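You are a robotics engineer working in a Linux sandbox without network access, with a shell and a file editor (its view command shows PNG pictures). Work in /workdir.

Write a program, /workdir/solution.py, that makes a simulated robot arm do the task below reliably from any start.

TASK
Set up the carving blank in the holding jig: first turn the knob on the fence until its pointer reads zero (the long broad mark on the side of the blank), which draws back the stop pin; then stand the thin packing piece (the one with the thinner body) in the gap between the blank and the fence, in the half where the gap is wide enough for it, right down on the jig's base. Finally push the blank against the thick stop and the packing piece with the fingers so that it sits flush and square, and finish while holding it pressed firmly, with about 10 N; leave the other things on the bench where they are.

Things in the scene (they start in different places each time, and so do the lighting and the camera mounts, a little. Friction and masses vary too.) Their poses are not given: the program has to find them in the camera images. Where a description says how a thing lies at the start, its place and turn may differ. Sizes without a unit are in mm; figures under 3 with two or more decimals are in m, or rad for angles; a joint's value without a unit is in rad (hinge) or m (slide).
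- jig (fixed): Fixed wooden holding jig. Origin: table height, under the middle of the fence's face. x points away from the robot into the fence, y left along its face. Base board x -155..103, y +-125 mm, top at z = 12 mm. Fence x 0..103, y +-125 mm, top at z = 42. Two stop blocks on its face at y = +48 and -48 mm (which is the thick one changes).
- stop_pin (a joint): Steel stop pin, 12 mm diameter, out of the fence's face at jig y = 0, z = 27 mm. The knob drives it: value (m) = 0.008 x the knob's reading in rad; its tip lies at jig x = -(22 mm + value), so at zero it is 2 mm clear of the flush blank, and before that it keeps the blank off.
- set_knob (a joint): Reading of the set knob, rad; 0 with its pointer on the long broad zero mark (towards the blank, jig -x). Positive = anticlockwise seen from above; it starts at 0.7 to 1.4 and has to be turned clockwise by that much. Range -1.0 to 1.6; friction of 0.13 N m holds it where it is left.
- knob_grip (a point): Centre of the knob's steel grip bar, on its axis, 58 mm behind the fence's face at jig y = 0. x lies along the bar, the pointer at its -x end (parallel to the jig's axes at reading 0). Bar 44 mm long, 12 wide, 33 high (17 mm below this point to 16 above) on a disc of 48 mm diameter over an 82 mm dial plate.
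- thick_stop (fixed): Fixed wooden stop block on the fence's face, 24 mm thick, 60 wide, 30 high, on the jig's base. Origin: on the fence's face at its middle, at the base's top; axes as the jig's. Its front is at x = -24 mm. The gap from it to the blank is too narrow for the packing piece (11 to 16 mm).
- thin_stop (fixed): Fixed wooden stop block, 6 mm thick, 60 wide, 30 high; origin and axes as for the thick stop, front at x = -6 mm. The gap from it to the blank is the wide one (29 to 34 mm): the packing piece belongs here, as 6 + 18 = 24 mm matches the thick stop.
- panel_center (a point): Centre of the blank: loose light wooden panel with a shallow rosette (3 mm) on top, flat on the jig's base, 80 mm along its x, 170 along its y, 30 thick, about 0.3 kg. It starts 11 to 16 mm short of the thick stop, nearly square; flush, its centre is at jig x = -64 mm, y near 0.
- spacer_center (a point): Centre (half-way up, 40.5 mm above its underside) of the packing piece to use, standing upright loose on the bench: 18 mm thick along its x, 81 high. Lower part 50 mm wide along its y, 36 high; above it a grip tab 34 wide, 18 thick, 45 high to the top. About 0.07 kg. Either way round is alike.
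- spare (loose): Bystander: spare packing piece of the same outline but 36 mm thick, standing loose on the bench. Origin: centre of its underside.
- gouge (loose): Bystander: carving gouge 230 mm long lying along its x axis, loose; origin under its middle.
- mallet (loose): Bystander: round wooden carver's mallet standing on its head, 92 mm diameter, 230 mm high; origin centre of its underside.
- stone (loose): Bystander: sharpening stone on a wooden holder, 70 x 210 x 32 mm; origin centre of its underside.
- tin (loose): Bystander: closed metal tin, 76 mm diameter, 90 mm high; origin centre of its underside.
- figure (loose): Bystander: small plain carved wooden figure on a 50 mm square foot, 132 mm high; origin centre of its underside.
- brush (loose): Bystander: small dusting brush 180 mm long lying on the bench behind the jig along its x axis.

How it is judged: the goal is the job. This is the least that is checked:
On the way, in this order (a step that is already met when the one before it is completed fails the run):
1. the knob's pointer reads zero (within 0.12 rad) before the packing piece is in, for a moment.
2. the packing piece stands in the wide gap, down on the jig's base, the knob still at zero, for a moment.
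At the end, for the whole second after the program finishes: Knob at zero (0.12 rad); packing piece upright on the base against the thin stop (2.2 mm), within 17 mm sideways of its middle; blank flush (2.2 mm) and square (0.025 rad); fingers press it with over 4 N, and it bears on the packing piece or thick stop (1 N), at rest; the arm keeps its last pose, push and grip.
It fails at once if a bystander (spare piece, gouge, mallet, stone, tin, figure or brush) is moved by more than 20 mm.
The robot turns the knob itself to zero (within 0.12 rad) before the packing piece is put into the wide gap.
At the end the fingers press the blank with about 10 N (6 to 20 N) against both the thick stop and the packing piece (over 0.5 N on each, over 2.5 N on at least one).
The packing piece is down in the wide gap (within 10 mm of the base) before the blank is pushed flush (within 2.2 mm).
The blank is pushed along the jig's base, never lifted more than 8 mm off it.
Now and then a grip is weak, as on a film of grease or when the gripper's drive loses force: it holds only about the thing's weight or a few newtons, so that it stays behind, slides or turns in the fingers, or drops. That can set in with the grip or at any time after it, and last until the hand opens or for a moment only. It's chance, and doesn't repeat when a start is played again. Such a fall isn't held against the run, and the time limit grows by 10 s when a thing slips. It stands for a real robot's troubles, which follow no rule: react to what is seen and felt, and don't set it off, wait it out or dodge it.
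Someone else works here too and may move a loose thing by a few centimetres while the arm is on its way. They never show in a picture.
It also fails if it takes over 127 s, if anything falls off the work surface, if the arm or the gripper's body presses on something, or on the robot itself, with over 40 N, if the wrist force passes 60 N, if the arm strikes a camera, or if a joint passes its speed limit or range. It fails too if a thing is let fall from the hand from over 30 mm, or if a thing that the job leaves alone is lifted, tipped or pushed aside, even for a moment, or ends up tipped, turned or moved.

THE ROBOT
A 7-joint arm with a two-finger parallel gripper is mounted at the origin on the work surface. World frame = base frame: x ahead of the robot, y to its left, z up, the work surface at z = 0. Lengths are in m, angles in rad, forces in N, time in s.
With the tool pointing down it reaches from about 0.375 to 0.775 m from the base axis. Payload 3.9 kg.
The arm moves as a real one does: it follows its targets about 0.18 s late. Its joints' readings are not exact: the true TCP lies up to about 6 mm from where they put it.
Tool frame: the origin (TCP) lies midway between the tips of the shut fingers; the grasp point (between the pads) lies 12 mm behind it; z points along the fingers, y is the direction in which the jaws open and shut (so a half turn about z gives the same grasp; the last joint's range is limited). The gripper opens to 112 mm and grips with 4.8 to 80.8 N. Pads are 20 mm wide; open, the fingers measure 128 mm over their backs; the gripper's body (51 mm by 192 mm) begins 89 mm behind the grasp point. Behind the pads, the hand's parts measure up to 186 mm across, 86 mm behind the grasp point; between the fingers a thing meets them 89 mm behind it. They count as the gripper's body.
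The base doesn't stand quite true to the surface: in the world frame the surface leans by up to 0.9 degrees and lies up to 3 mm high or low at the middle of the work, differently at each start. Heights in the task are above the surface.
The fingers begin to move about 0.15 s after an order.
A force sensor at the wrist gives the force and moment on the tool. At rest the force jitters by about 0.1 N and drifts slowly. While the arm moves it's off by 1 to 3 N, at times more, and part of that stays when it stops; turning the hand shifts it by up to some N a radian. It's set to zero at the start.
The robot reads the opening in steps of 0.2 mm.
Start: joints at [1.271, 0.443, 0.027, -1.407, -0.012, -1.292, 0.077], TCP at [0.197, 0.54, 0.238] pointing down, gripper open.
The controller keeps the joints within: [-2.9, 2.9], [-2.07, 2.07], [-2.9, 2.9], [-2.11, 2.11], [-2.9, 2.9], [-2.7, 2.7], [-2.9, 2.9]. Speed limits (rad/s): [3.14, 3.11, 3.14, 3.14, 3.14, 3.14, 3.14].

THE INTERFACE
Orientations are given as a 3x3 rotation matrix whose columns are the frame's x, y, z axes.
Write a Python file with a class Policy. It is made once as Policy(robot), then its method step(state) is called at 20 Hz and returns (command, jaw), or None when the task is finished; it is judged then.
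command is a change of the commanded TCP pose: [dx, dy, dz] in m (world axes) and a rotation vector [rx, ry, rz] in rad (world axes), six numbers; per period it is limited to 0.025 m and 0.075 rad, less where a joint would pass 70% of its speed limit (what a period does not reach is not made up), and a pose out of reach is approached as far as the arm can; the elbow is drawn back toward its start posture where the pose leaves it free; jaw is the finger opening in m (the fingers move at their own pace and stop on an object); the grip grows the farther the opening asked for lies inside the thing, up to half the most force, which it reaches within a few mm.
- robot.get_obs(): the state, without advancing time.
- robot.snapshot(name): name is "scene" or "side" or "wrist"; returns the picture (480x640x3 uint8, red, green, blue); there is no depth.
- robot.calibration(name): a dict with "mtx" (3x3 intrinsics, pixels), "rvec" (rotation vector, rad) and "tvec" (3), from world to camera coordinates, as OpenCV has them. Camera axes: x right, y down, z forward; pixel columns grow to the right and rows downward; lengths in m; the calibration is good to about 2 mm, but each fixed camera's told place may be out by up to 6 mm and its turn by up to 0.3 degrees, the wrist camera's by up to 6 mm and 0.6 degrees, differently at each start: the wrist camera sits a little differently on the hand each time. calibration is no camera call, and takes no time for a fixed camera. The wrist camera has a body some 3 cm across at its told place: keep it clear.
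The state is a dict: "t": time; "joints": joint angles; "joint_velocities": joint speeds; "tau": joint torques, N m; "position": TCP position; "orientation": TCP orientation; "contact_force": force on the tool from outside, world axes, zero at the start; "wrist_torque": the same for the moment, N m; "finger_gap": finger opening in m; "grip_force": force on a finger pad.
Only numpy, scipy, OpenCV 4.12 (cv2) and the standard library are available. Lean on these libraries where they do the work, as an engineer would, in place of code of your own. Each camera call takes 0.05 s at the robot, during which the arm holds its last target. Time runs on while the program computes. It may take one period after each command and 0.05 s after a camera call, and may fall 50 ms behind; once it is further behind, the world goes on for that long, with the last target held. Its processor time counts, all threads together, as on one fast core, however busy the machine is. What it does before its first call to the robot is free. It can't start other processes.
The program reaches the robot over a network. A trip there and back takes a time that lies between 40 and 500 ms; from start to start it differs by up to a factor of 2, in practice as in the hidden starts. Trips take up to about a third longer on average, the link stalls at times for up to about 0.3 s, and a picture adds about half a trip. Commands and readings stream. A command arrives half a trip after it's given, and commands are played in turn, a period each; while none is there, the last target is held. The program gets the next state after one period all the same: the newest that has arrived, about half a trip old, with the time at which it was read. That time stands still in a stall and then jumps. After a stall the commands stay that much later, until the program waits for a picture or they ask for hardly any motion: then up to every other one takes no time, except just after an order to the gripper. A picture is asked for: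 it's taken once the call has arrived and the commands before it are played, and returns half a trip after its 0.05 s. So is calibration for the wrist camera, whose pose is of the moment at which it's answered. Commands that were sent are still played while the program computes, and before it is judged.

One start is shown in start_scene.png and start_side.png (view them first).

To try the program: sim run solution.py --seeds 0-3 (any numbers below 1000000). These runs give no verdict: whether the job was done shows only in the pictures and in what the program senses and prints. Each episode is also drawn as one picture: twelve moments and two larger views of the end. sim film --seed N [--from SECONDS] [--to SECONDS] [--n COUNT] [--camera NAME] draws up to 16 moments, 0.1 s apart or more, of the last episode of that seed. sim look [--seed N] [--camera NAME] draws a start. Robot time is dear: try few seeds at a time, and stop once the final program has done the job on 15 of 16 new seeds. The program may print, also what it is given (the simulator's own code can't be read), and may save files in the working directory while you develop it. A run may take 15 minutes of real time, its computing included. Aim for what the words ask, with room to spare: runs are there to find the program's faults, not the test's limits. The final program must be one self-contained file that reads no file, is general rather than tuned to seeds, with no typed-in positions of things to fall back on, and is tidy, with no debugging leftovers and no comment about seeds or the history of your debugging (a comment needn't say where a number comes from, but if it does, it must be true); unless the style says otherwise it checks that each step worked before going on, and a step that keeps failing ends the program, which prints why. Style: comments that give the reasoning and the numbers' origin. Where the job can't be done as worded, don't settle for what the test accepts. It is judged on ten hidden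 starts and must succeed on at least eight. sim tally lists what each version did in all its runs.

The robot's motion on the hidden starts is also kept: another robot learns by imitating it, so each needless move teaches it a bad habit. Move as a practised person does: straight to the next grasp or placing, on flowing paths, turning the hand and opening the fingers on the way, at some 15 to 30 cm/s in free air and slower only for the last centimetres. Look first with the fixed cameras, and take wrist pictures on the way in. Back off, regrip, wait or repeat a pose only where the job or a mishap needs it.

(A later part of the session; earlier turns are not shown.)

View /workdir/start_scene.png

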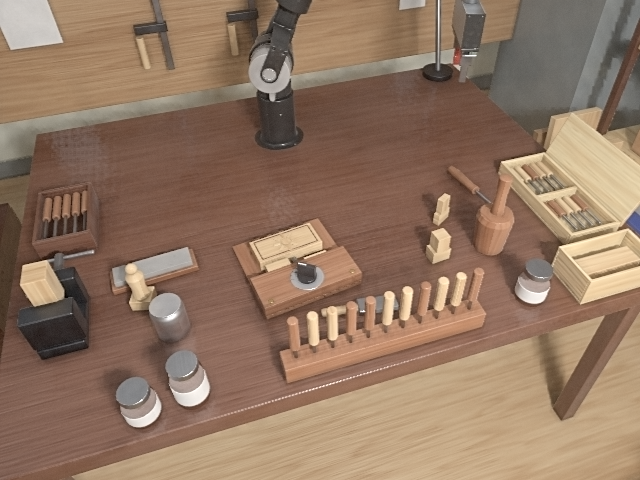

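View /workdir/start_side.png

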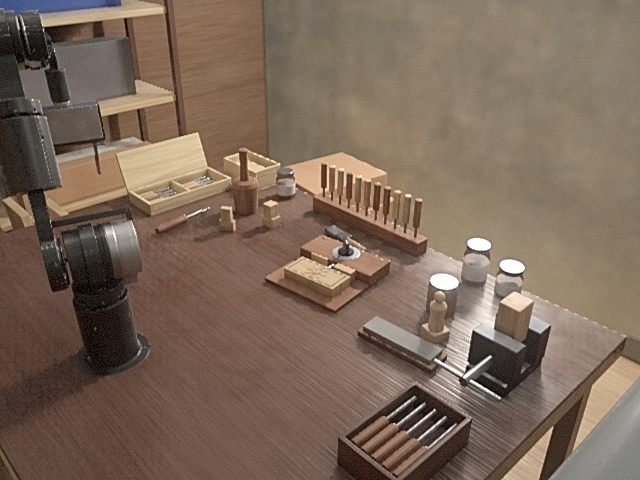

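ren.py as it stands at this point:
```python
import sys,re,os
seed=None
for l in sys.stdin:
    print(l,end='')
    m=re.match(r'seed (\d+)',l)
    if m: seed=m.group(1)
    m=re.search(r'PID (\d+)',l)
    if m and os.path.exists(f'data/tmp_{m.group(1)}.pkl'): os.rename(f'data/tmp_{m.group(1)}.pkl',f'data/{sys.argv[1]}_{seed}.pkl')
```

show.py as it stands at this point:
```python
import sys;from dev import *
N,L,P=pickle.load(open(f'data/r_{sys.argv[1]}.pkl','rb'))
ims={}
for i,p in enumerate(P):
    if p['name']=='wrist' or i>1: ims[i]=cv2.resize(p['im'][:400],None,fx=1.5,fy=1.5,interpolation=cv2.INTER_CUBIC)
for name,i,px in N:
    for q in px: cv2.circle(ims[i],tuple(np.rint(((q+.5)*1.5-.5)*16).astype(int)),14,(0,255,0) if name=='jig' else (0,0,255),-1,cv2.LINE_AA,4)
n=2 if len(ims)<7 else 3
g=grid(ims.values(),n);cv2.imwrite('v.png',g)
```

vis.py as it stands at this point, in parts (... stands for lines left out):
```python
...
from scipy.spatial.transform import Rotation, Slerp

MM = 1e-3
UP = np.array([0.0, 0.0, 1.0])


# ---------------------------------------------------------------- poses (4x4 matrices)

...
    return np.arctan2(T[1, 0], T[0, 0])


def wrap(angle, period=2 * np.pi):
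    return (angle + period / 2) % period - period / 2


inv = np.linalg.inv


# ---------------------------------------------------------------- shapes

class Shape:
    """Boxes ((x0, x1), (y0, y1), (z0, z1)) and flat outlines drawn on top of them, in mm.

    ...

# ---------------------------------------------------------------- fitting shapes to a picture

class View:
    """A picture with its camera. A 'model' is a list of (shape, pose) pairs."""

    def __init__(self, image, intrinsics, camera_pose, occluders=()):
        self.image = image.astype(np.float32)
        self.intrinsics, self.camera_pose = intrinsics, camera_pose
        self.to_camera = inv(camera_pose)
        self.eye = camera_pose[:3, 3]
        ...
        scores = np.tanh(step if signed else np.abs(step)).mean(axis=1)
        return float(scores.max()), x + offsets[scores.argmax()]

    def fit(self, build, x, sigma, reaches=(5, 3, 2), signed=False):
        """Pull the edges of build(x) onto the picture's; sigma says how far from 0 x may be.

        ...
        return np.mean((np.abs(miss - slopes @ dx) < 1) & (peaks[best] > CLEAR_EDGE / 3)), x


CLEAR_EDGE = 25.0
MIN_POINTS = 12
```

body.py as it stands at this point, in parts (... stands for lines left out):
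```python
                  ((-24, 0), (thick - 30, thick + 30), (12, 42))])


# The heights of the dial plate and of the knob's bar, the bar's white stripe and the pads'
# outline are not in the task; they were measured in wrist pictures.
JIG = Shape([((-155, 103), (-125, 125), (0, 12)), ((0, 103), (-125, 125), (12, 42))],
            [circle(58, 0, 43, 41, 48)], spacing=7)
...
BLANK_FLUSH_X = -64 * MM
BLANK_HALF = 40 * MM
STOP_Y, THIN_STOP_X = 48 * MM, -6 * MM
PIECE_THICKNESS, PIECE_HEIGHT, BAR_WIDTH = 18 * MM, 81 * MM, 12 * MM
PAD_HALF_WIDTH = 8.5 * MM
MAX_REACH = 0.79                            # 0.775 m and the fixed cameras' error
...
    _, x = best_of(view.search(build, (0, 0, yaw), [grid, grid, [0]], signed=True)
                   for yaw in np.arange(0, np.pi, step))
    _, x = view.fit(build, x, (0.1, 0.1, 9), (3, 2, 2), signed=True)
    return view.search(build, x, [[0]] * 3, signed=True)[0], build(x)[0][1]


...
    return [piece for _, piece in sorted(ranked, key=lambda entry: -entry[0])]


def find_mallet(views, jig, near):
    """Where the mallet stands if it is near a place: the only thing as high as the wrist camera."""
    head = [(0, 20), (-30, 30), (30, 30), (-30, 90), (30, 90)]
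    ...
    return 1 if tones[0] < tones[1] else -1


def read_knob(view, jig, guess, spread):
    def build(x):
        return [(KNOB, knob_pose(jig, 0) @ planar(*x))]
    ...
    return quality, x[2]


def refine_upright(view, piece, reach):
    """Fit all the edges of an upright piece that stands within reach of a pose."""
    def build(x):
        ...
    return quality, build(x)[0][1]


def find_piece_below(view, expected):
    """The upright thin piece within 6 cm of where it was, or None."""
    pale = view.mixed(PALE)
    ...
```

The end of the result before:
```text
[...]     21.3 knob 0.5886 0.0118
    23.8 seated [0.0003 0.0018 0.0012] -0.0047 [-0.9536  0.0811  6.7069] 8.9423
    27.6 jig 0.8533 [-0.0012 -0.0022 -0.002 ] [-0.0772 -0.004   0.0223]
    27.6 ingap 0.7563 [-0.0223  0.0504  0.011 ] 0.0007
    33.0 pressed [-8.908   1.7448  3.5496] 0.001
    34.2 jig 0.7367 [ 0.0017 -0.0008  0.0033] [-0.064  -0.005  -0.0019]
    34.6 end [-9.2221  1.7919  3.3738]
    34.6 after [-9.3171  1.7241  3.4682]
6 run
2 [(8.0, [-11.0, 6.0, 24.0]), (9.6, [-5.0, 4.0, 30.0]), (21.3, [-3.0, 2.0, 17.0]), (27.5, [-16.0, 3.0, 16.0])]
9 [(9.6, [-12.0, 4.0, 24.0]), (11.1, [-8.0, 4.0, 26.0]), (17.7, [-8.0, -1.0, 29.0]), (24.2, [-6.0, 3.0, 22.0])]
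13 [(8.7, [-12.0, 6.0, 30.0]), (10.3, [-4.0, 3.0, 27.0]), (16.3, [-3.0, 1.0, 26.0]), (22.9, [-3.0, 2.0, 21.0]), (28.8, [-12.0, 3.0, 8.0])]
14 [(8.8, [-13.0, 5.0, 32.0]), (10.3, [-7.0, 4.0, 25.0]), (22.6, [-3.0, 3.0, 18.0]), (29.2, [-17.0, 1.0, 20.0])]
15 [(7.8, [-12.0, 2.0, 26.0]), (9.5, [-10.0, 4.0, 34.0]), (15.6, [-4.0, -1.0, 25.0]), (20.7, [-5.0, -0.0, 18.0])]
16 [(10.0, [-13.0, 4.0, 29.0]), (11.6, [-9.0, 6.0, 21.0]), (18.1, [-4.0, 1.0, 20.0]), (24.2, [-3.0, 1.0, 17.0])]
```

```bash
cd /workdir; python3 - <<'E'
s=open('vis.py').read()
s='''"""Set up the carving blank in its jig: zero the knob, stand the packing piece in, press the blank home.

The fixed cameras tell roughly where things are. Their errors and the arm's add up to 2 cm, so
on the way in to each step a wrist picture is taken and the known shapes are fitted to its edges;
that places them relative to the hand to a millimetre or two.

The arm is stiff and its force readings arrive half a second late, so no reflex can make a fast
contact safe. Contacts are therefore slow, and made with a grip light enough to slide first.
Units are m, rad, N and s; shapes are given in mm.
"""
'''+s
s=s.replace("\n\nCLEAR_EDGE = 25.0\nMIN_POINTS = 12\n","")
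s=s.replace("class View:","""CLEAR_EDGE = 25.0       # grey levels; a higher step counts no more, so no single edge rules a fit
MIN_POINTS = 12         # fewer visible edge points than this fix no pose


class View:""")
s=s.replace("UP = np.array([0.0, 0.0, 1.0])\n","UP = np.array([0.0, 0.0, 1.0])\ninv = np.linalg.inv\n").replace("\n\ninv = np.linalg.inv\n\n\n# ----","\n\n# ----",1)
s=s.replace('''def wrap(angle, period=2 * np.pi):
    return (angle + period / 2) % period - period / 2
''','''def wrap(angle):
    return (angle + np.pi) % (2 * np.pi) - np.pi


def downward(position, yaw):
    return pose(position, (0, 0, yaw)) @ pose(rotvec=(np.pi, 0, 0))


def raised(T, height):
    return pose(height * UP) @ T


def turn_between(start, end):
    return Rotation.from_matrix(end[:3, :3] @ start[:3, :3].T).as_rotvec()


def turned(T, rotvec, position):
    """T turned by a rotation vector in world axes, and put at a position."""
    result = pose(rotvec=rotvec) @ T
    result[:3, 3] = position
    return result


def part_way(start, end, share):
    return turned(start, share * turn_between(start, end), start[:3, 3] + share * (end - start)[:3, 3])
''')
s=s.replace('''    def fit(self, build''','''    def score(self, model, signed=False):
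        return self.search(lambda _: model, [0], [[0]], signed)[0]

    def fit(self, build''')
s=s.replace('''    """A picture with its camera. A 'model' is a list of (shape, pose) pairs."""''','''    """A picture with its camera.

    A model is a list of (shape, pose) pairs; build(x) makes one from the unknowns x. With signed,
    only the outline counts, and only where it is brighter inside; otherwise every edge does.
    """''')
open('vis.py','w').write(s)

s=open('body.py').read()
def rep(a,b):
    global s
    assert a in s,a
    s=s.replace(a,b)
def between(a,b,new):
    global s
    i=s.index(a);j=s.index(b,i) if b else len(s);s=s[:i]+new+s[j:]
rep("""the bar's white stripe and the pads'
# outline are not in the task; they were measured in wrist pictures.""","""the bar's white stripe, the blank's dark
# inlay and the pads' outline are not in the task; they were measured in wrist pictures.""")
between("PIECE_THICKNESS, PIECE_HEIGHT","MAX_REACH",'''PIECE_THICKNESS, PIECE_HEIGHT, TAB_WIDTH, BAR_WIDTH = 18 * MM, 81 * MM, 34 * MM, 12 * MM
# How the piece can rest, with its centre over the origin: upright, on a wide face, or on a
# narrow one, where it leans 10 degrees onto its tab.
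UPRIGHT = np.eye(4)
ON_FACE = pose((-40.5 * MM, 0, 9 * MM), (0, np.pi / 2, 0))
ON_EDGE = pose((0, 40.5 * MM, 31 * MM), (np.radians(100), 0, 0))
''')
rep("return view.search(build, x, [[0]] * 3, signed=True)[0], build(x)[0][1]","return view.score(build(x), signed=True), build(x)[0][1]")
rep("def find_mallet",'''def newly_pale(before, after, jig):
    """Where light wood has appeared between two scene pictures, largest patch first."""
    gain = levelled(after, PALE, jig).image - levelled(before, PALE, jig).image
    yellow = after.mixed((0, 1, -1)).image > 20         # not the grey arm or its red pads
    changed = ((cv2.blur(gain, (3, 3)) > 20) & yellow).astype(np.uint8)
    changed = cv2.morphologyEx(changed, cv2.MORPH_OPEN, np.ones((3, 3), np.uint8))
    _, _, stats, centres = cv2.connectedComponentsWithStats(changed)
    places = []
    for area, centre in sorted(zip(stats[1:, cv2.CC_STAT_AREA], centres[1:]), key=lambda e: -e[0]):
        if area > 40:       # the piece covers about 300 pixels
            ray = after.camera_pose[:3, :3] @ np.linalg.solve(after.intrinsics, np.r_[centre, 1])
            places.append(after.eye + ray * (0.025 - after.eye[2]) / ray[2])
    return places


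def find_mallet''')
between("def read_knob","def refine_upright",'''def read_knob(view, jig):
    def build(x):
        return [(KNOB, knob_pose(jig, 0) @ planar(*x))]

    # The turn is too large to be linearised at once, so it is searched in slices.
    _, x = best_of(view.search(build, (0, 0, reading), [span(0.001, 0.001)] * 2 + [span(0.08, 0.02)])
                   for reading in np.arange(-0.32, 1.6, 0.16))
    quality, x = view.fit(build, x, (0.001, 0.001, 9), (2, 2))
    return quality, x[2]


''')
between("def find_piece_below",None,'''def find_standing_piece(view, place):
    """The thin piece, upright on the bench within 6 cm of a place, or None."""
    pale = view.mixed(PALE)
    _, piece = match_upright(pale, PIECE, place, span(0.06, 0.003), np.pi / 16)
    quality, piece = refine_upright(view, piece, 0.014)
    as_thin = pale.score([(PIECE, piece)], signed=True)
    as_spare, _ = match_upright(pale, SPARE, piece[:3, 3], span(0.012, 0.003))
    note('piece', as_thin, as_spare, quality, view=view, model=[(PIECE, piece)])
    return piece if quality > 0.5 and as_thin > max(0.55, as_spare) else None


def find_fallen_piece(view, place, jig):
    """The piece at rest in any way, on the bench or the jig, within 5 cm of a place, or None."""
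    pale, grid, results = view.mixed(PALE), span(0.051, 0.003), []
    levels = [0.0] * (not over_jig(jig, place, -0.05)) + [BASE_TOP, FENCE_TOP] * bool(over_jig(jig, place, 0.05))
    for level, rest in itertools.product(levels, (UPRIGHT, ON_FACE, ON_EDGE)):
        def build(x):
            # x: place, turn, then height and tilt, since it may lean on something.
            return [(PIECE, pose(place[:2].tolist() + [jig[2, 3] + level + x[3]])
                     @ planar(*x[:3]) @ pose(rotvec=(x[4], x[5], 0)) @ rest)]

        turns = np.arange(0, np.pi if rest is UPRIGHT else 2 * np.pi, np.pi / 12)
        _, x = best_of(pale.search(lambda x: build(np.r_[x, 0, 0, 0]), (0, 0, turn), [grid, grid, [0]], True)
                       for turn in turns)
        _, x = pale.fit(build, np.r_[x, 0, 0, 0], (0.1, 0.1, 9, 0.002, 0.02, 0.02), (5, 3), signed=True)
        quality, x = view.fit(build, x, (0.1, 0.1, 9, 0.002, 0.02, 0.02), (3, 2, 2))
        results.append(((quality + pale.score(build(x), signed=True)) / 2, build(x)[0][1]))
    score, piece = best_of(results)
    note('fallen', [r[0] for r in results], piece[:3, 3], piece[:3, 2], view=view, model=[(PIECE, piece)])
    return piece if score > 0.6 else None


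def fit_held_piece(view, hand, grasp):
    """The piece's pose in the hand. Between flat pads it can only slide along them and turn."""
    view = View(view.image, view.intrinsics, view.camera_pose, [(HAND_BODY, hand)])
    pivot = pose((0, 0, -0.02))

    def slipped(x):
        return pivot @ pose((x[0], 0, x[1]), (0, x[2], 0)) @ inv(pivot) @ grasp

    def build(x):
        return [(PIECE, hand @ slipped(x))]

    def refine(x, sigma):
        _, x = view.fit(build, x, sigma, (3, 2, 2))
        return view.score(build(x)), x

    _, x = view.search(build, (0, 0, 0), [span(0.004, 0.0005), span(0.004, 0.001), [0]])
    score, x = refine(x, (0.004, 0.002, 0.01))
    # Seen edge on, a slide with a turn can look much like no slip at all. So a slip is believed
    # only if the piece is plainly not where it was gripped, and fits clearly better elsewhere.
    if score < 0.62:
        grids = [span(0.006, 0.001), span(0.005, 0.001), span(0.05, 0.025)]
        _, other = best_of(view.search(build, (0, slide, turn), grids)
                           for slide in (0, 0.01, 0.02, 0.03) for turn in span(0.125, 0.125))
        other_score, other = refine(other, (0.005, 0.05, 0.1))
        note('other', other_score, other)
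        if other_score > score + 0.08:
            x = other
    note('held', score, x, view=view, model=build(x))
    return slipped(x)


# ---------------------------------------------------------------- the robot

PERIOD = 0.05
TRAVEL, APPROACH = 0.28, 0.14       # m/s in free air, and down between things
TURN_SPEED = 1.25                   # rad/s, under the controller's 1.5 so that no step is clipped
BLEND = np.hanning(11)[1:-1] / np.hanning(11).sum()     # rounds starts, stops and corners
WRIST_RANGE = 2.6                   # rad either side of "camera outward"; the last joint has 2.9
FULLY_OPEN = 0.112
FINGER_HALF_WIDTH = 8.5 * MM        # at the tip; found from where a push meets the stops
# How far inside a thing the opening is asked for. The grip was measured at 36 N per mm: 40 N
# (the most), 13 N and 9 N. A held thing slides at about twice its grip, which caps what the arm
# can press into the bench or the knob. At 13 N the 20 mm pads give twice the knob's 0.13 N m.
FIRM, MODERATE, LIGHT = 8 * MM, 0.35 * MM, 0.25 * MM
PRESS_FORCE = 10.0
TRIES = 4


class Failed(Exception):
    """The job cannot go on; the message says why."""


def note(*a, **k): pass
class Policy:
    """The job is one generator; each yield is one control period."""

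    def __init__(self, robot):
        cv2.setNumThreads(1)        # processor time counts over all threads
        self.robot = robot
        self.state = self.target = self.sent = None
        self.jaw = FULLY_OPEN
        self.force_zero = np.zeros(3)
        self.intrinsics = self.mount = None                 # of the wrist camera
        self.first_scene = self.jig = self.wide_side = self.mallet = self.pick_place = None
        self.blank = np.array([BLANK_START_X, 0.0, 0.0])    # x, y, turn on the jig
        self.reading = None                                 # of the knob
        self.candidates = []                                # poses the piece may have, likeliest first
        self.script = self.job()

    def step(self, state):
        self.state = state
        if self.target is None:
            self.target = self.sent = self.hand()
        try:
            next(self.script)
        except StopIteration:
            return None
        except Failed as reason:
            print(f"Stopped: {reason}.")
            return None
        command = np.r_[self.target[:3, 3] - self.sent[:3, 3], turn_between(self.sent, self.target)]
        self.sent = self.target
        return command, self.jaw

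    def job(self):
        self.survey()
        yield from self.zero_knob()
        yield from self.insert_piece()
        yield from self.press_blank()

    # ------------------------------------------------------------ senses

    def hand(self):
        T = pose(self.state["position"])
        T[:3, :3] = self.state["orientation"]
        return T

    def force(self):
        return self.state["contact_force"] - self.force_zero

    def holds(self, width):
        return self.state["grip_force"] > 3 and abs(self.state["finger_gap"] - width) < 1 * MM

    def camera(self, name):
        told = self.robot.calibration(name)
        return np.array(told["mtx"]), inv(pose(np.ravel(told["tvec"]), np.ravel(told["rvec"])))

    def fixed_view(self, name):
        return View(self.robot.snapshot(name), *self.camera(name))

    def survey(self):
        views = [self.fixed_view("scene"), self.fixed_view("side")]
        self.first_scene = views[0]
        # The arm is at rest, so the wrist camera's told pose gives its told place on the hand.
        self.intrinsics, camera_pose = self.camera("wrist")
        self.mount = inv(self.hand()) @ camera_pose
        quality, self.jig = find_jig(views[0])
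        if quality < 0.35:
            raise Failed("the jig is not to be seen")
        # A rough reading, from 0.7 to 1.4, so that the hand can turn to it on the way.
        _, (_, _, self.reading) = views[0].search(
            lambda x: [(KNOB, knob_pose(self.jig, 0) @ planar(*x))], (0, 0, 1.05),
            [span(0.004, 0.002)] * 2 + [span(0.36, 0.06)])
        self.candidates = find_pieces(views, self.jig)
        if not self.candidates:
            raise Failed("no packing piece is to be seen within reach")
        self.mallet = find_mallet(views, self.jig, self.candidates[0][:3, 3])
        note('survey', quality, self.jig[:3, 3], yaw_of(self.jig), self.reading, self.candidates[0][:3, 3], self.mallet)

    def wrist_view(self):
        image = self.robot.snapshot("wrist")
        self.state = self.robot.get_obs()
        hand, gap = self.hand(), self.state["finger_gap"]
        if not self.wide_side:      # the first picture: the pads are wide apart, the best baseline
            quality, self.mount = true_mount(image, self.intrinsics, self.mount, gap)
            if quality < 0.4:
                raise Failed("the finger pads are not where the wrist camera should see them")
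        return View(image, self.intrinsics, hand @ self.mount, hand_model(hand, gap))

    def look(self):
        """A wrist picture in free air, where the force sensor's drift can be zeroed too.

        The hand's pose is read after the picture, so the arm must have arrived: from full speed
        it takes 0.35 s to come within half a millimetre of its target.
        """
        yield from self.pause(0.35)
        yield from self.wait_for(lambda: np.linalg.norm((self.target - self.hand())[:3, 3]) < 0.008, 1.0)
        view = self.wrist_view()
        self.force_zero = self.state["contact_force"].copy()
        return view

    def refit_jig(self, view):
        """The arm's readings are off by a different amount in each posture, so each step refits."""
        quality, jig, blank = fit_jig(view, self.jig, self.blank, self.wide_side)
        note('jig', quality, jig[:3, 3] - self.jig[:3, 3], blank, view=view, model=[(JIG, jig), (BLANK, blank_pose(jig, blank))])
        if quality < 0.45:
            raise Failed("the jig's edges do not fit the wrist picture")
        if not self.wide_side:      # the first fit; the pieces share the scene camera's error
            self.candidates = [pose((jig - self.jig)[:3, 3]) @ T for T in self.candidates]
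            self.wide_side = find_wide_side(view, jig)
        self.jig, self.blank = jig, blank

    # ------------------------------------------------------------ motions

    def pause(self, seconds):
        for _ in range(round(seconds / PERIOD)):
            yield

    def wait_for(self, condition, seconds):
        for _ in range(round(seconds / PERIOD)):
            if condition():
                return True
            yield
        return False

    def shift(self, offset):
        self.target = pose(offset) @ self.target

    def move(self, *legs, unless=lambda: False):
        """Flow through legs of (pose, speed[, opening from that leg on]); False if cut short."""
        poses, times = [self.target], [0.0]
        for goal, speed, *_ in legs:
            length = np.linalg.norm((goal - poses[-1])[:3, 3])
            angle = np.linalg.norm(turn_between(poses[-1], goal))
            times.append(times[-1] + max(length / speed, angle / TURN_SPEED, PERIOD))
            poses.append(goal)
        # Straight legs at constant speed, smoothed by a moving average over 0.45 s.
        poses, width = np.array(poses), len(BLEND)
        clock = np.clip(np.arange(2 - width, times[-1] / PERIOD + width) * PERIOD, 0, times[-1])
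        places = np.array([np.interp(clock, times, poses[:, k, 3]) for k in range(3)]).T
        turns = Slerp(times, Rotation.from_matrix(poses[:, :3, :3]))(clock)
        for n in range(len(clock) - width + 1):
            leg = legs[max(np.searchsorted(times, clock[n + width // 2]) - 1, 0)]
            if len(leg) > 2:
                self.jaw = leg[2]
            before, window = self.target, slice(n, n + width)
            self.target = pose(BLEND @ places[window], turns[window].mean(BLEND).as_rotvec())
            yield
            if unless():
                last_step = (self.target - before)[:3, 3]
                for share in (0.8, 0.6, 0.4, 0.2):      # brake smoothly
                    self.shift(share * last_step)
                    yield
                return False
        return True

    def feel_down(self, floor, speed):
        """Sink until something pushes back (the sensor wanders by 1 to 3 N), or to the floor."""
        while self.target[2, 3] > floor:
            if self.force()[2] > 3:
                self.shift((self.hand() - self.target)[2, 3] * UP)      # take back the overrun
                return
            self.shift(-speed * PERIOD * UP)
            yield

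    def close_on(self, width):
        self.jaw = width - MODERATE
        return (yield from self.wait_for(lambda: self.holds(width), 1.8))

    def release(self, opening):
        self.jaw = opening
        yield from self.pause(0.4)      # the fingers start 0.15 s late and need about 0.2 s

    def on_jig(self, x, y, z, turn=0.0):
        return downward(apply(self.jig, (x, y, z)), yaw_of(self.jig) + turn)

    def way_up(self):
        """Legs straight up until the fingertips clear the piece in the jig, the highest thing on it.

        The arm swerves by some millimetres when it starts briskly, hence the gentle first leg.
        """
        rise = self.jig[2, 3] + BASE_TOP + PIECE_HEIGHT + 0.018 - self.target[2, 3]
        if rise < 0.012:
            return []
        return [(raised(self.target, 0.01), 0.07), (raised(self.target, rise), 0.2)]

    def awkwardness(self, hand):
        """Cost of a hand pose: the last joint's travel, and more if it or the camera has no room."""
        def last_joint(T):
            return wrap(yaw_of(T) - np.arctan2(T[1, 3], T[0, 3]))

        travel = abs(last_joint(hand) - last_joint(self.target))
        camera = (hand @ self.mount)[:2, 3]
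        crowded = self.mallet is not None and np.linalg.norm(camera - self.mallet[:2]) < 0.08
        return travel + 4 * crowded + 9 * (abs(last_joint(hand)) > WRIST_RANGE or travel > 2.8)

    def handier(self, hand):
        """Of a grasp and its half turn about the fingers, the less awkward."""
        return min(hand, hand @ planar(0, 0, np.pi), key=self.awkwardness)

    # ------------------------------------------------------------ step 1: the knob

    def zero_knob(self):
        x, y, foot = KNOB_FOOT
        for _ in range(TRIES):
            # From 4 cm above the bar the camera sees the dial, the fence and both stops.
            yield from self.move(*self.way_up(), (self.on_jig(x, y, foot + 0.073, self.reading), TRAVEL))
            view = yield from self.look()
            self.refit_jig(view)
            quality, self.reading = read_knob(view, self.jig)
            note('knob', quality, self.reading, self.wide_side, view=view, model=[(KNOB, knob_pose(self.jig, self.reading))])
            if abs(self.reading) < 0.04:
                return
            # Fingertips 12 mm above the disc, so they never drag on it; 21 mm of bar is left to hold.
            grip = self.on_jig(x, y, foot + 0.012, self.reading)
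            yield from self.move((raised(grip, 0.04), APPROACH, 0.034), (grip, APPROACH))
            at_zero = (yield from self.close_on(BAR_WIDTH)) and (yield from self.turn_knob())
            yield from self.release(0.06)
            if at_zero:
                return
            print("The knob did not follow the fingers; taking it again.")
        raise Failed("the knob does not follow the fingers to zero")

    def turn_knob(self):
        """Turn the gripped bar to zero; True if it is still flat between the pads there.

        A bar that lags by 0.05 rad holds the 20 mm pads 1 mm farther apart.
        """
        # Closing on the fixed bar has pulled the hand onto its axis: turn about where it is now.
        goal = downward(np.r_[self.state["position"][:2], self.target[2, 3]], yaw_of(self.jig))
        yield from self.move((goal, APPROACH))
        arrived = yield from self.wait_for(lambda: abs(turn_between(self.hand(), goal)[2]) < 0.02, 1.5)
        self.reading = 0.0
        note('turned', self.state["finger_gap"], self.state["grip_force"], self.force())
        return arrived and self.state["finger_gap"] < BAR_WIDTH + 1 * MM

    # ------------------------------------------------------------ step 2: the packing piece

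    def insert_piece(self):
        for _ in range(TRIES):
            grasp = yield from self.pick_piece()
            # The grip is made firm once the piece is off the bench. 10 cm up it clears the spare
            # and the knob; it stops 45 mm above the fence, in case it has slid in the fingers.
            carried = yield from self.move((raised(self.target, 0.02), APPROACH),
                                           (raised(self.target, 0.10), TRAVEL, PIECE_THICKNESS - FIRM),
                                           (raised(self.seat_for(grasp), 0.075), TRAVEL),
                                           unless=self.piece_lost)
            view = (yield from self.look()) if carried else None
            if view is None or self.piece_lost():
                print("The piece slipped from the fingers; looking for it.")
                yield from self.trace_piece()
                continue
            grasp = fit_held_piece(view, self.hand(), grasp)
            view.occluders.append((PIECE, self.hand() @ grasp))
            self.refit_jig(view)
            quality, self.reading = read_knob(view, self.jig)
            note('knob', quality, self.reading)
            if quality > 0.5 and abs(self.reading) > 0.09:
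                print("The knob is off zero; putting the piece back to turn it again.")
                back = self.candidates[0] @ inv(grasp)
                yield from self.move((raised(back, 0.10), TRAVEL))
                yield from self.set_down(back, PIECE_THICKNESS)
                yield from self.zero_knob()
                continue
            if THIN_STOP_X - self.blank_face() < PIECE_THICKNESS + 3 * MM:
                raise Failed("the gap is too narrow for the packing piece")
            yield from self.set_down(self.seat_for(grasp), PIECE_THICKNESS)
            if (yield from self.piece_is_in()):
                return
            print("The piece does not stand in the gap; looking for it.")
            yield from self.trace_piece(apply(self.jig, (-0.02, self.wide_side * STOP_Y, 0)))
        raise Failed("the packing piece will not go into the gap")

    def piece_lost(self):
        return self.state["finger_gap"] < PIECE_THICKNESS - 3 * MM

    def grasp_for(self, piece):
        """Pads on the wide faces, which centres and squares the piece where the gap is tight.

        The tips stay 44 mm up: above the spare's shoulders, and above the fence once it is in.
        """
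        return self.handier(downward(apply(piece, (0, 0, 0.044)), yaw_of(piece) + np.pi / 2))

    def pick_piece(self):
        """Grip the piece upright, standing it up first if need be; returns its pose in the hand."""
        for _ in range(2 * TRIES):
            if not self.candidates:
                raise Failed("the thin packing piece is not to be found")
            expected = self.candidates[0]
            upright = expected[2, 2] > 0.9
            grip = self.grasp_for(expected) if upright else self.lying_grasp(expected)[0]
            # 4 cm above a standing piece: near enough to measure it, high enough to see it if moved.
            hover = raised(grip, 0.08 if upright else 0.12)
            yield from self.move(*self.way_up(), (hover, TRAVEL, 0.06))
            view = yield from self.look()
            untouched = self.pick_place is None
            piece = find_standing_piece(view, expected[:3, 3]) if untouched else None
            if piece is None:
                piece = find_fallen_piece(view, apply(expected, (0, 0, PIECE_HEIGHT / 2)), self.jig)
            if piece is None:
                self.candidates.pop(0)
                continue
            if untouched:
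                self.pick_place = piece[:3, 3]
            self.candidates = [piece]
            if piece[2, 2] < 0.9:
                yield from self.right_piece(piece)
                continue
            # Only 8 mm to spare on each side, as the spare piece may stand close by.
            grip = self.grasp_for(piece)
            yield from self.move((raised(grip, 0.062), APPROACH, 0.034), (grip, 0.10))
            if (yield from self.close_on(PIECE_THICKNESS)):
                x, _, z = (inv(self.hand()) @ piece)[:3, 3]
                return downward((x, 0, z), np.pi / 2)
            print("The fingers have no hold on the piece; taking it again.")
            yield from self.release(0.04)
        raise Failed("the fingers keep missing the packing piece")

    def blank_face(self):
        """Jig x of the blank's face opposite the thin stop."""
        x, y, turn = self.blank
        return x + BLANK_HALF - turn * (self.wide_side * STOP_Y - y)

    def seat_for(self, grasp):
        """The hand's pose with the piece on the base, midway between thin stop and blank."""
        position = apply(self.jig, ((THIN_STOP_X + self.blank_face()) / 2, self.wide_side * STOP_Y, BASE_TOP))
        return min((pose(position, (0, 0, yaw_of(self.jig) + half)) @ inv(grasp) for half in (0, np.pi)),
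                   key=self.awkwardness)

    def set_down(self, seat, width):
        """Lower the piece with a light grip, by feel over the last 3 mm (its height is known to 4)."""
        yield from self.move((raised(seat, 0.045), APPROACH, width - LIGHT),
                             (raised(seat, 0.012), APPROACH), (raised(seat, 0.003), 0.04))
        yield from self.feel_down(seat[2, 3] - 0.009, 0.007)
        note('seated', self.hand()[:3, 3] - seat[:3, 3], self.force(), self.state["grip_force"])
        yield from self.release(width + 0.024)

    def piece_is_in(self):
        """Go on towards the push, and look back at the gap from above its starting point."""
        way, hover = self.way_up(), self.behind_blank(0.10)
        # The fingers are quicker than the arm, so they shut only well away from the piece.
        away = part_way(way[-1][0] if way else self.target, hover, 0.4)
        yield from self.move(*way, (away, TRAVEL), (hover, TRAVEL, 0.0))
        view = yield from self.look()
        self.refit_jig(view)
        middle = np.array([(THIN_STOP_X + self.blank_face()) / 2, self.wide_side * STOP_Y, BASE_TOP])
        quality, piece = refine_upright(view, self.jig @ pose(middle), 0.014)
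        off = abs((inv(self.jig) @ piece)[:3, 3] - middle)
        note('ingap', quality, off, view.mixed(PALE).score([(PIECE, piece)], True), view=view, model=[(PIECE, piece)])
        return quality > 0.48 and off[1] < 0.014 and off[2] < 0.005

    # ------------------------------------------------------------ a piece that has fallen

    def trace_piece(self, last_place=None):
        """List where it may be: new light wood in the scene picture, under the hand, or left behind."""
        places = [self.hand()[:3, 3] if last_place is None else last_place, self.candidates[0][:3, 3]]
        self.jaw = 0.06
        yield from self.pause(0.4)      # it is still tumbling
        fresh = newly_pale(self.first_scene, self.fixed_view("scene"), self.jig)
        places = [p for p in fresh if np.linalg.norm((p - places[0])[:2]) < 0.3][:2] + places
        note('trace', *places)
        levels = self.jig[2, 3] + FENCE_TOP * over_jig(self.jig, np.array(places), 0)
        self.candidates = [planar(x, y, yaw_of(self.target) + np.pi / 2, z)
                           for (x, y, _), z in zip(places, levels)]

    def lying_grasp(self, piece, lean=0.0):
        """A grasp on the tab of a lying piece, the hand leaning over the tab's end; and its width."""
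        on_face = abs(piece[2, 0]) > abs(piece[2, 1])
        across = piece[:3, 1 if on_face else 0]
        # The tips reach the tab's middle; leaning, their lower corner would go 7 mm deeper.
        centre = apply(piece, (0, 0, 0.052)) + 0.005 * np.sin(lean) * UP
        hand = self.handier(downward(centre, np.arctan2(across[1], across[0]) + np.pi / 2))
        axis = np.cross(UP, piece[:3, 2])
        return turned(hand, lean * axis / np.linalg.norm(axis), centre), TAB_WIDTH if on_face else PIECE_THICKNESS

    def right_piece(self, piece):
        """One move towards standing a lying piece up.

        The hand takes it leaning 45 degrees one way and sets it down leaning 45 the other. The arm
        has the reach and the room for that at about half a metre, leaning across the line to its
        base; so a piece that lies otherwise is first laid that way, near where it was picked.
        """
        bearings = np.arctan2(self.pick_place[1], self.pick_place[0]) + span(0.6, 0.05)
        spots = [np.array([0.5 * np.cos(b), 0.5 * np.sin(b), self.pick_place[2]]) for b in bearings]
        spot = min(spots, key=lambda p: np.linalg.norm(p - self.pick_place) + over_jig(self.jig, p, 0.08))
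        sideways = np.cross(UP, spot) / np.linalg.norm(spot[:2])
        centre, tab = apply(piece, (0, 0, PIECE_HEIGHT / 2)), piece[:3, 2]
        ready = np.linalg.norm((centre - spot)[:2]) < 0.03 and abs(tab @ sideways) > 0.9
        grip, width = self.lying_grasp(piece, np.pi / 4 if ready else 0.0)
        # The tips end 6 to 9 mm above what it lies on, so the last of the way is felt.
        yield from self.move((raised(grip, 0.05), APPROACH, width + 0.02), (raised(grip, 0.012), 0.1),
                             (raised(grip, 0.004), 0.03))
        yield from self.feel_down(grip[2, 3], 0.004)
        if not (yield from self.close_on(width)):
            yield from self.release(width + 0.02)
            return
        grasp = inv(self.hand()) @ piece
        if ready:
            axis = np.cross(tab, UP)
            goal = turned(piece, axis / np.linalg.norm(axis) * np.arccos(tab[2]), np.r_[centre[:2], spot[2]])
        else:
            turn = np.arctan2(sideways[1], sideways[0]) - np.arctan2(tab[1], tab[0])
            lowest = apply(piece, PIECE.points)[:, 2].min()
            goal = min((pose(spot, (0, 0, turn + half)) @ pose(-np.r_[centre[:2], lowest]) @ piece
                        for half in (0, np.pi)), key=lambda T: self.awkwardness(T @ inv(grasp)))
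        seat, height = goal @ inv(grasp), 0.05 if ready else 0.11
        carried = yield from self.move((raised(self.target, 0.02), APPROACH),
                                       (raised(self.target, height), TRAVEL, width - FIRM),
                                       (raised(seat, height), TRAVEL),
                                       unless=lambda: self.state["finger_gap"] < width - 3 * MM)
        if not carried:
            yield from self.trace_piece()
            return
        if ready:
            yield from self.set_down(seat, width)
        else:       # let go just above the bench: feeling for it would risk the fingertips
            yield from self.move((raised(seat, 0.02), APPROACH, width - LIGHT), (raised(seat, 0.003), 0.05))
            yield from self.release(width + 0.02)
        self.candidates = [goal]

    # ------------------------------------------------------------ step 3: the blank

    def behind_blank(self, z):
        x, y, turn = self.blank
        return self.on_jig(x + turn * y - BLANK_HALF - FINGER_HALF_WIDTH - 0.009, 0, z)

    def press_blank(self):
        """Push with shut fingers midway between the stops, so the blank squares itself on both."""
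        height = BASE_TOP + 0.013
        flush = BLANK_FLUSH_X - BLANK_HALF - FINGER_HALF_WIDTH
        # The wrist gives about 1 mm per 3 N, so 1.5 mm past flush is still a light touch.
        yield from self.move((self.behind_blank(height), APPROACH),
                             (self.on_jig(flush - 0.002, 0, height), 0.035),
                             (self.on_jig(flush + 0.0015, 0, height + 0.0005), 0.01))
        yield from self.pause(0.3)      # until the readings show this last advance
        yield from self.settle_force(0.1)
        note('pressed', self.force(), (self.hand()[:3, 3] - self.on_jig(flush, 0, height)[:3, 3]) @ self.jig[:3, 0])
        self.refit_jig(self.wrist_view())
        yield from self.settle_force(0.4)
        short, askew = BLANK_FLUSH_X - self.blank[0], self.blank[2]
        if abs(short) > 2 * MM or abs(askew) > 0.02:
            raise Failed(f"the blank sticks {short / MM:.1f} mm short of flush and {askew:.3f} rad askew")
        push, _, down = self.force() @ self.jig[:3, :3] * (-1, 1, 1)
        print(f"Done: knob at {self.reading:.3f} rad, blank {short / MM:.1f} mm from flush and "
              f"{askew:.3f} rad from square, pressed with {push:.1f} N ({down:.1f} N downward).")

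    def settle_force(self, hold):
        """Trim the push until it has stayed near PRESS_FORCE for that long.

        As the wrist gives, the fingertips sink and rub the blank downward, so they are raised to
        keep a slight 3 N on it. Each newton of that rubbing adds about 0.3 N of push (measured),
        which is left out so that the push stays right when the rubbing lets go.
        """
        ahead = self.jig[:3, 0]
        unseen = deque([0.0] * 10, maxlen=10)       # advances that the readings do not show yet
        steady = 0.0
        for _ in range(round(15 / PERIOD)):
            push, rub = -self.force() @ ahead, self.force()[2] - 3
            error = PRESS_FORCE - (push - 0.3 * rub)
            steady = steady + PERIOD if abs(error) < 1.2 and rub < 5 else 0.0
            if steady > hold:
                return
            # 0.4 mm/s per N: more hunts, since the stiffness ranges from 3 to 10 N/mm.
            unseen.append(np.clip(0.4 * MM * (error - 4 / MM * sum(unseen)), -0.003, 0.003) * PERIOD)
            self.shift(unseen[-1] * (ahead + 0.2 * UP) + 0.05 * MM * np.clip(rub, -12, 12) * PERIOD * UP)
            yield
        if abs(error) > 3:
            raise Failed(f"the push will not settle; it stands at {push:.1f} N")
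''')
open('body.py','w').write(s)
E
cat >> devtail.py <<'E'
E
cat > drop.py <<'E'

# deliberate drop, to exercise the recovery
_B2=Policy
class Policy(_B2):
    done=False; cnt=0; n=0
    def step(s,st):
        out=super().step(st)
        if out is None: return out
        if abs(s.jaw-.010)<1e-6 and not s.done: s.cnt+=1
        if s.cnt>DELAY and not s.done:
            s.n+=1
            if s.n>5: s.done=True
            return out[0],.026
        return out
E
cat > rund.sh <<'E'
(cat vis.py body.py devtail.py drop.py; echo "DELAY=$2") > devdrop.py
sim run devdrop.py --seeds $1 | python3 ren.py r | grep -v -e PID
E
bash rund.sh 17 10; python3 show.py 17
```

```text
seed 17: ran (61.14 s, 1.53 s of it while the program computed)
  peaks (forces smoothed over 0.04 s; joint_speed as a share of its limit): {'wrist_N': 27.38, 'joint_speed': 0.65}
  printed:
    0.0 survey 0.6769 [ 0.5868 -0.1517  0.    ] -0.0431 0.69 [0.4788 0.2938 0.    ] [0.7   0.412 0.   ]
    5.9 jig 0.7915 [-0.0001  0.0031 -0.0013] [-0.0777 -0.0052  0.0203]
    5.9 knob 0.8 0.7221 1.
    9.1 turned 0.0119 15.3032 [2.3213 3.9054 1.3648]
    13.0 piece 0.9259 0.4599 0.9048
    The piece slipped from the fingers; looking for it.
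    17.4 trace [0.5581 0.2217 0.025 ] [0.5299 0.0726 0.1386] [0.4805 0.2961 0.0002]
    20.5 fallen [0.4782 0.9152 0.4104] [0.5197 0.2355 0.0114] [ 0.9931 -0.1176  0.0023]
    30.4 fallen [0.4658 0.9442 0.3682] [0.4026 0.302  0.0125] [ 0.5235 -0.8518 -0.0182]
    38.3 seated [ 0.0003  0.0001 -0.0011] [-1.0543  0.0182  3.5848] 8.5507
    41.9 fallen [0.9338 0.4407 0.5212] [0.4261 0.2672 0.0008] [-0.0123 -0.0052  0.9999]
    47.5 held 0.778 [-0.0002 -0.0041  0.0084]
    47.5 jig 0.8871 [-0.0027  0.0008  0.0022] [-0.0775 -0.0051  0.0167]
    47.5 knob 0.5696 0.0079
    49.5 seated [-0.0005  0.0002  0.0005] [-0.6085 -0.6891  5.8265] 9.9408
    53.0 jig 0.8626 [ 0.0009 -0.0008 -0.0011] [-0.0773 -0.005   0.0164]
    53.0 ingap 0.6387 [0.001  0.0001 0.0011] 0.6246
    56.9 pressed [-8.5976  1.3743  2.3211] -0.0009
    57.6 jig 0.704 [ 0.0003 -0.0015  0.0007] [-0.064  -0.006  -0.0021]
    Done: knob at 0.008 rad, blank 0.0 mm from flush and -0.002 rad from square, pressed with 9.0 N (2.6 N downward).
    58.2 after [-9.1208  1.5691  2.5607]
seed 17 drawn, picture: /workdir/pics/film_40_17.png
1 run
```

View /workdir/pics/film_40_17.png

View /workdir/v.png

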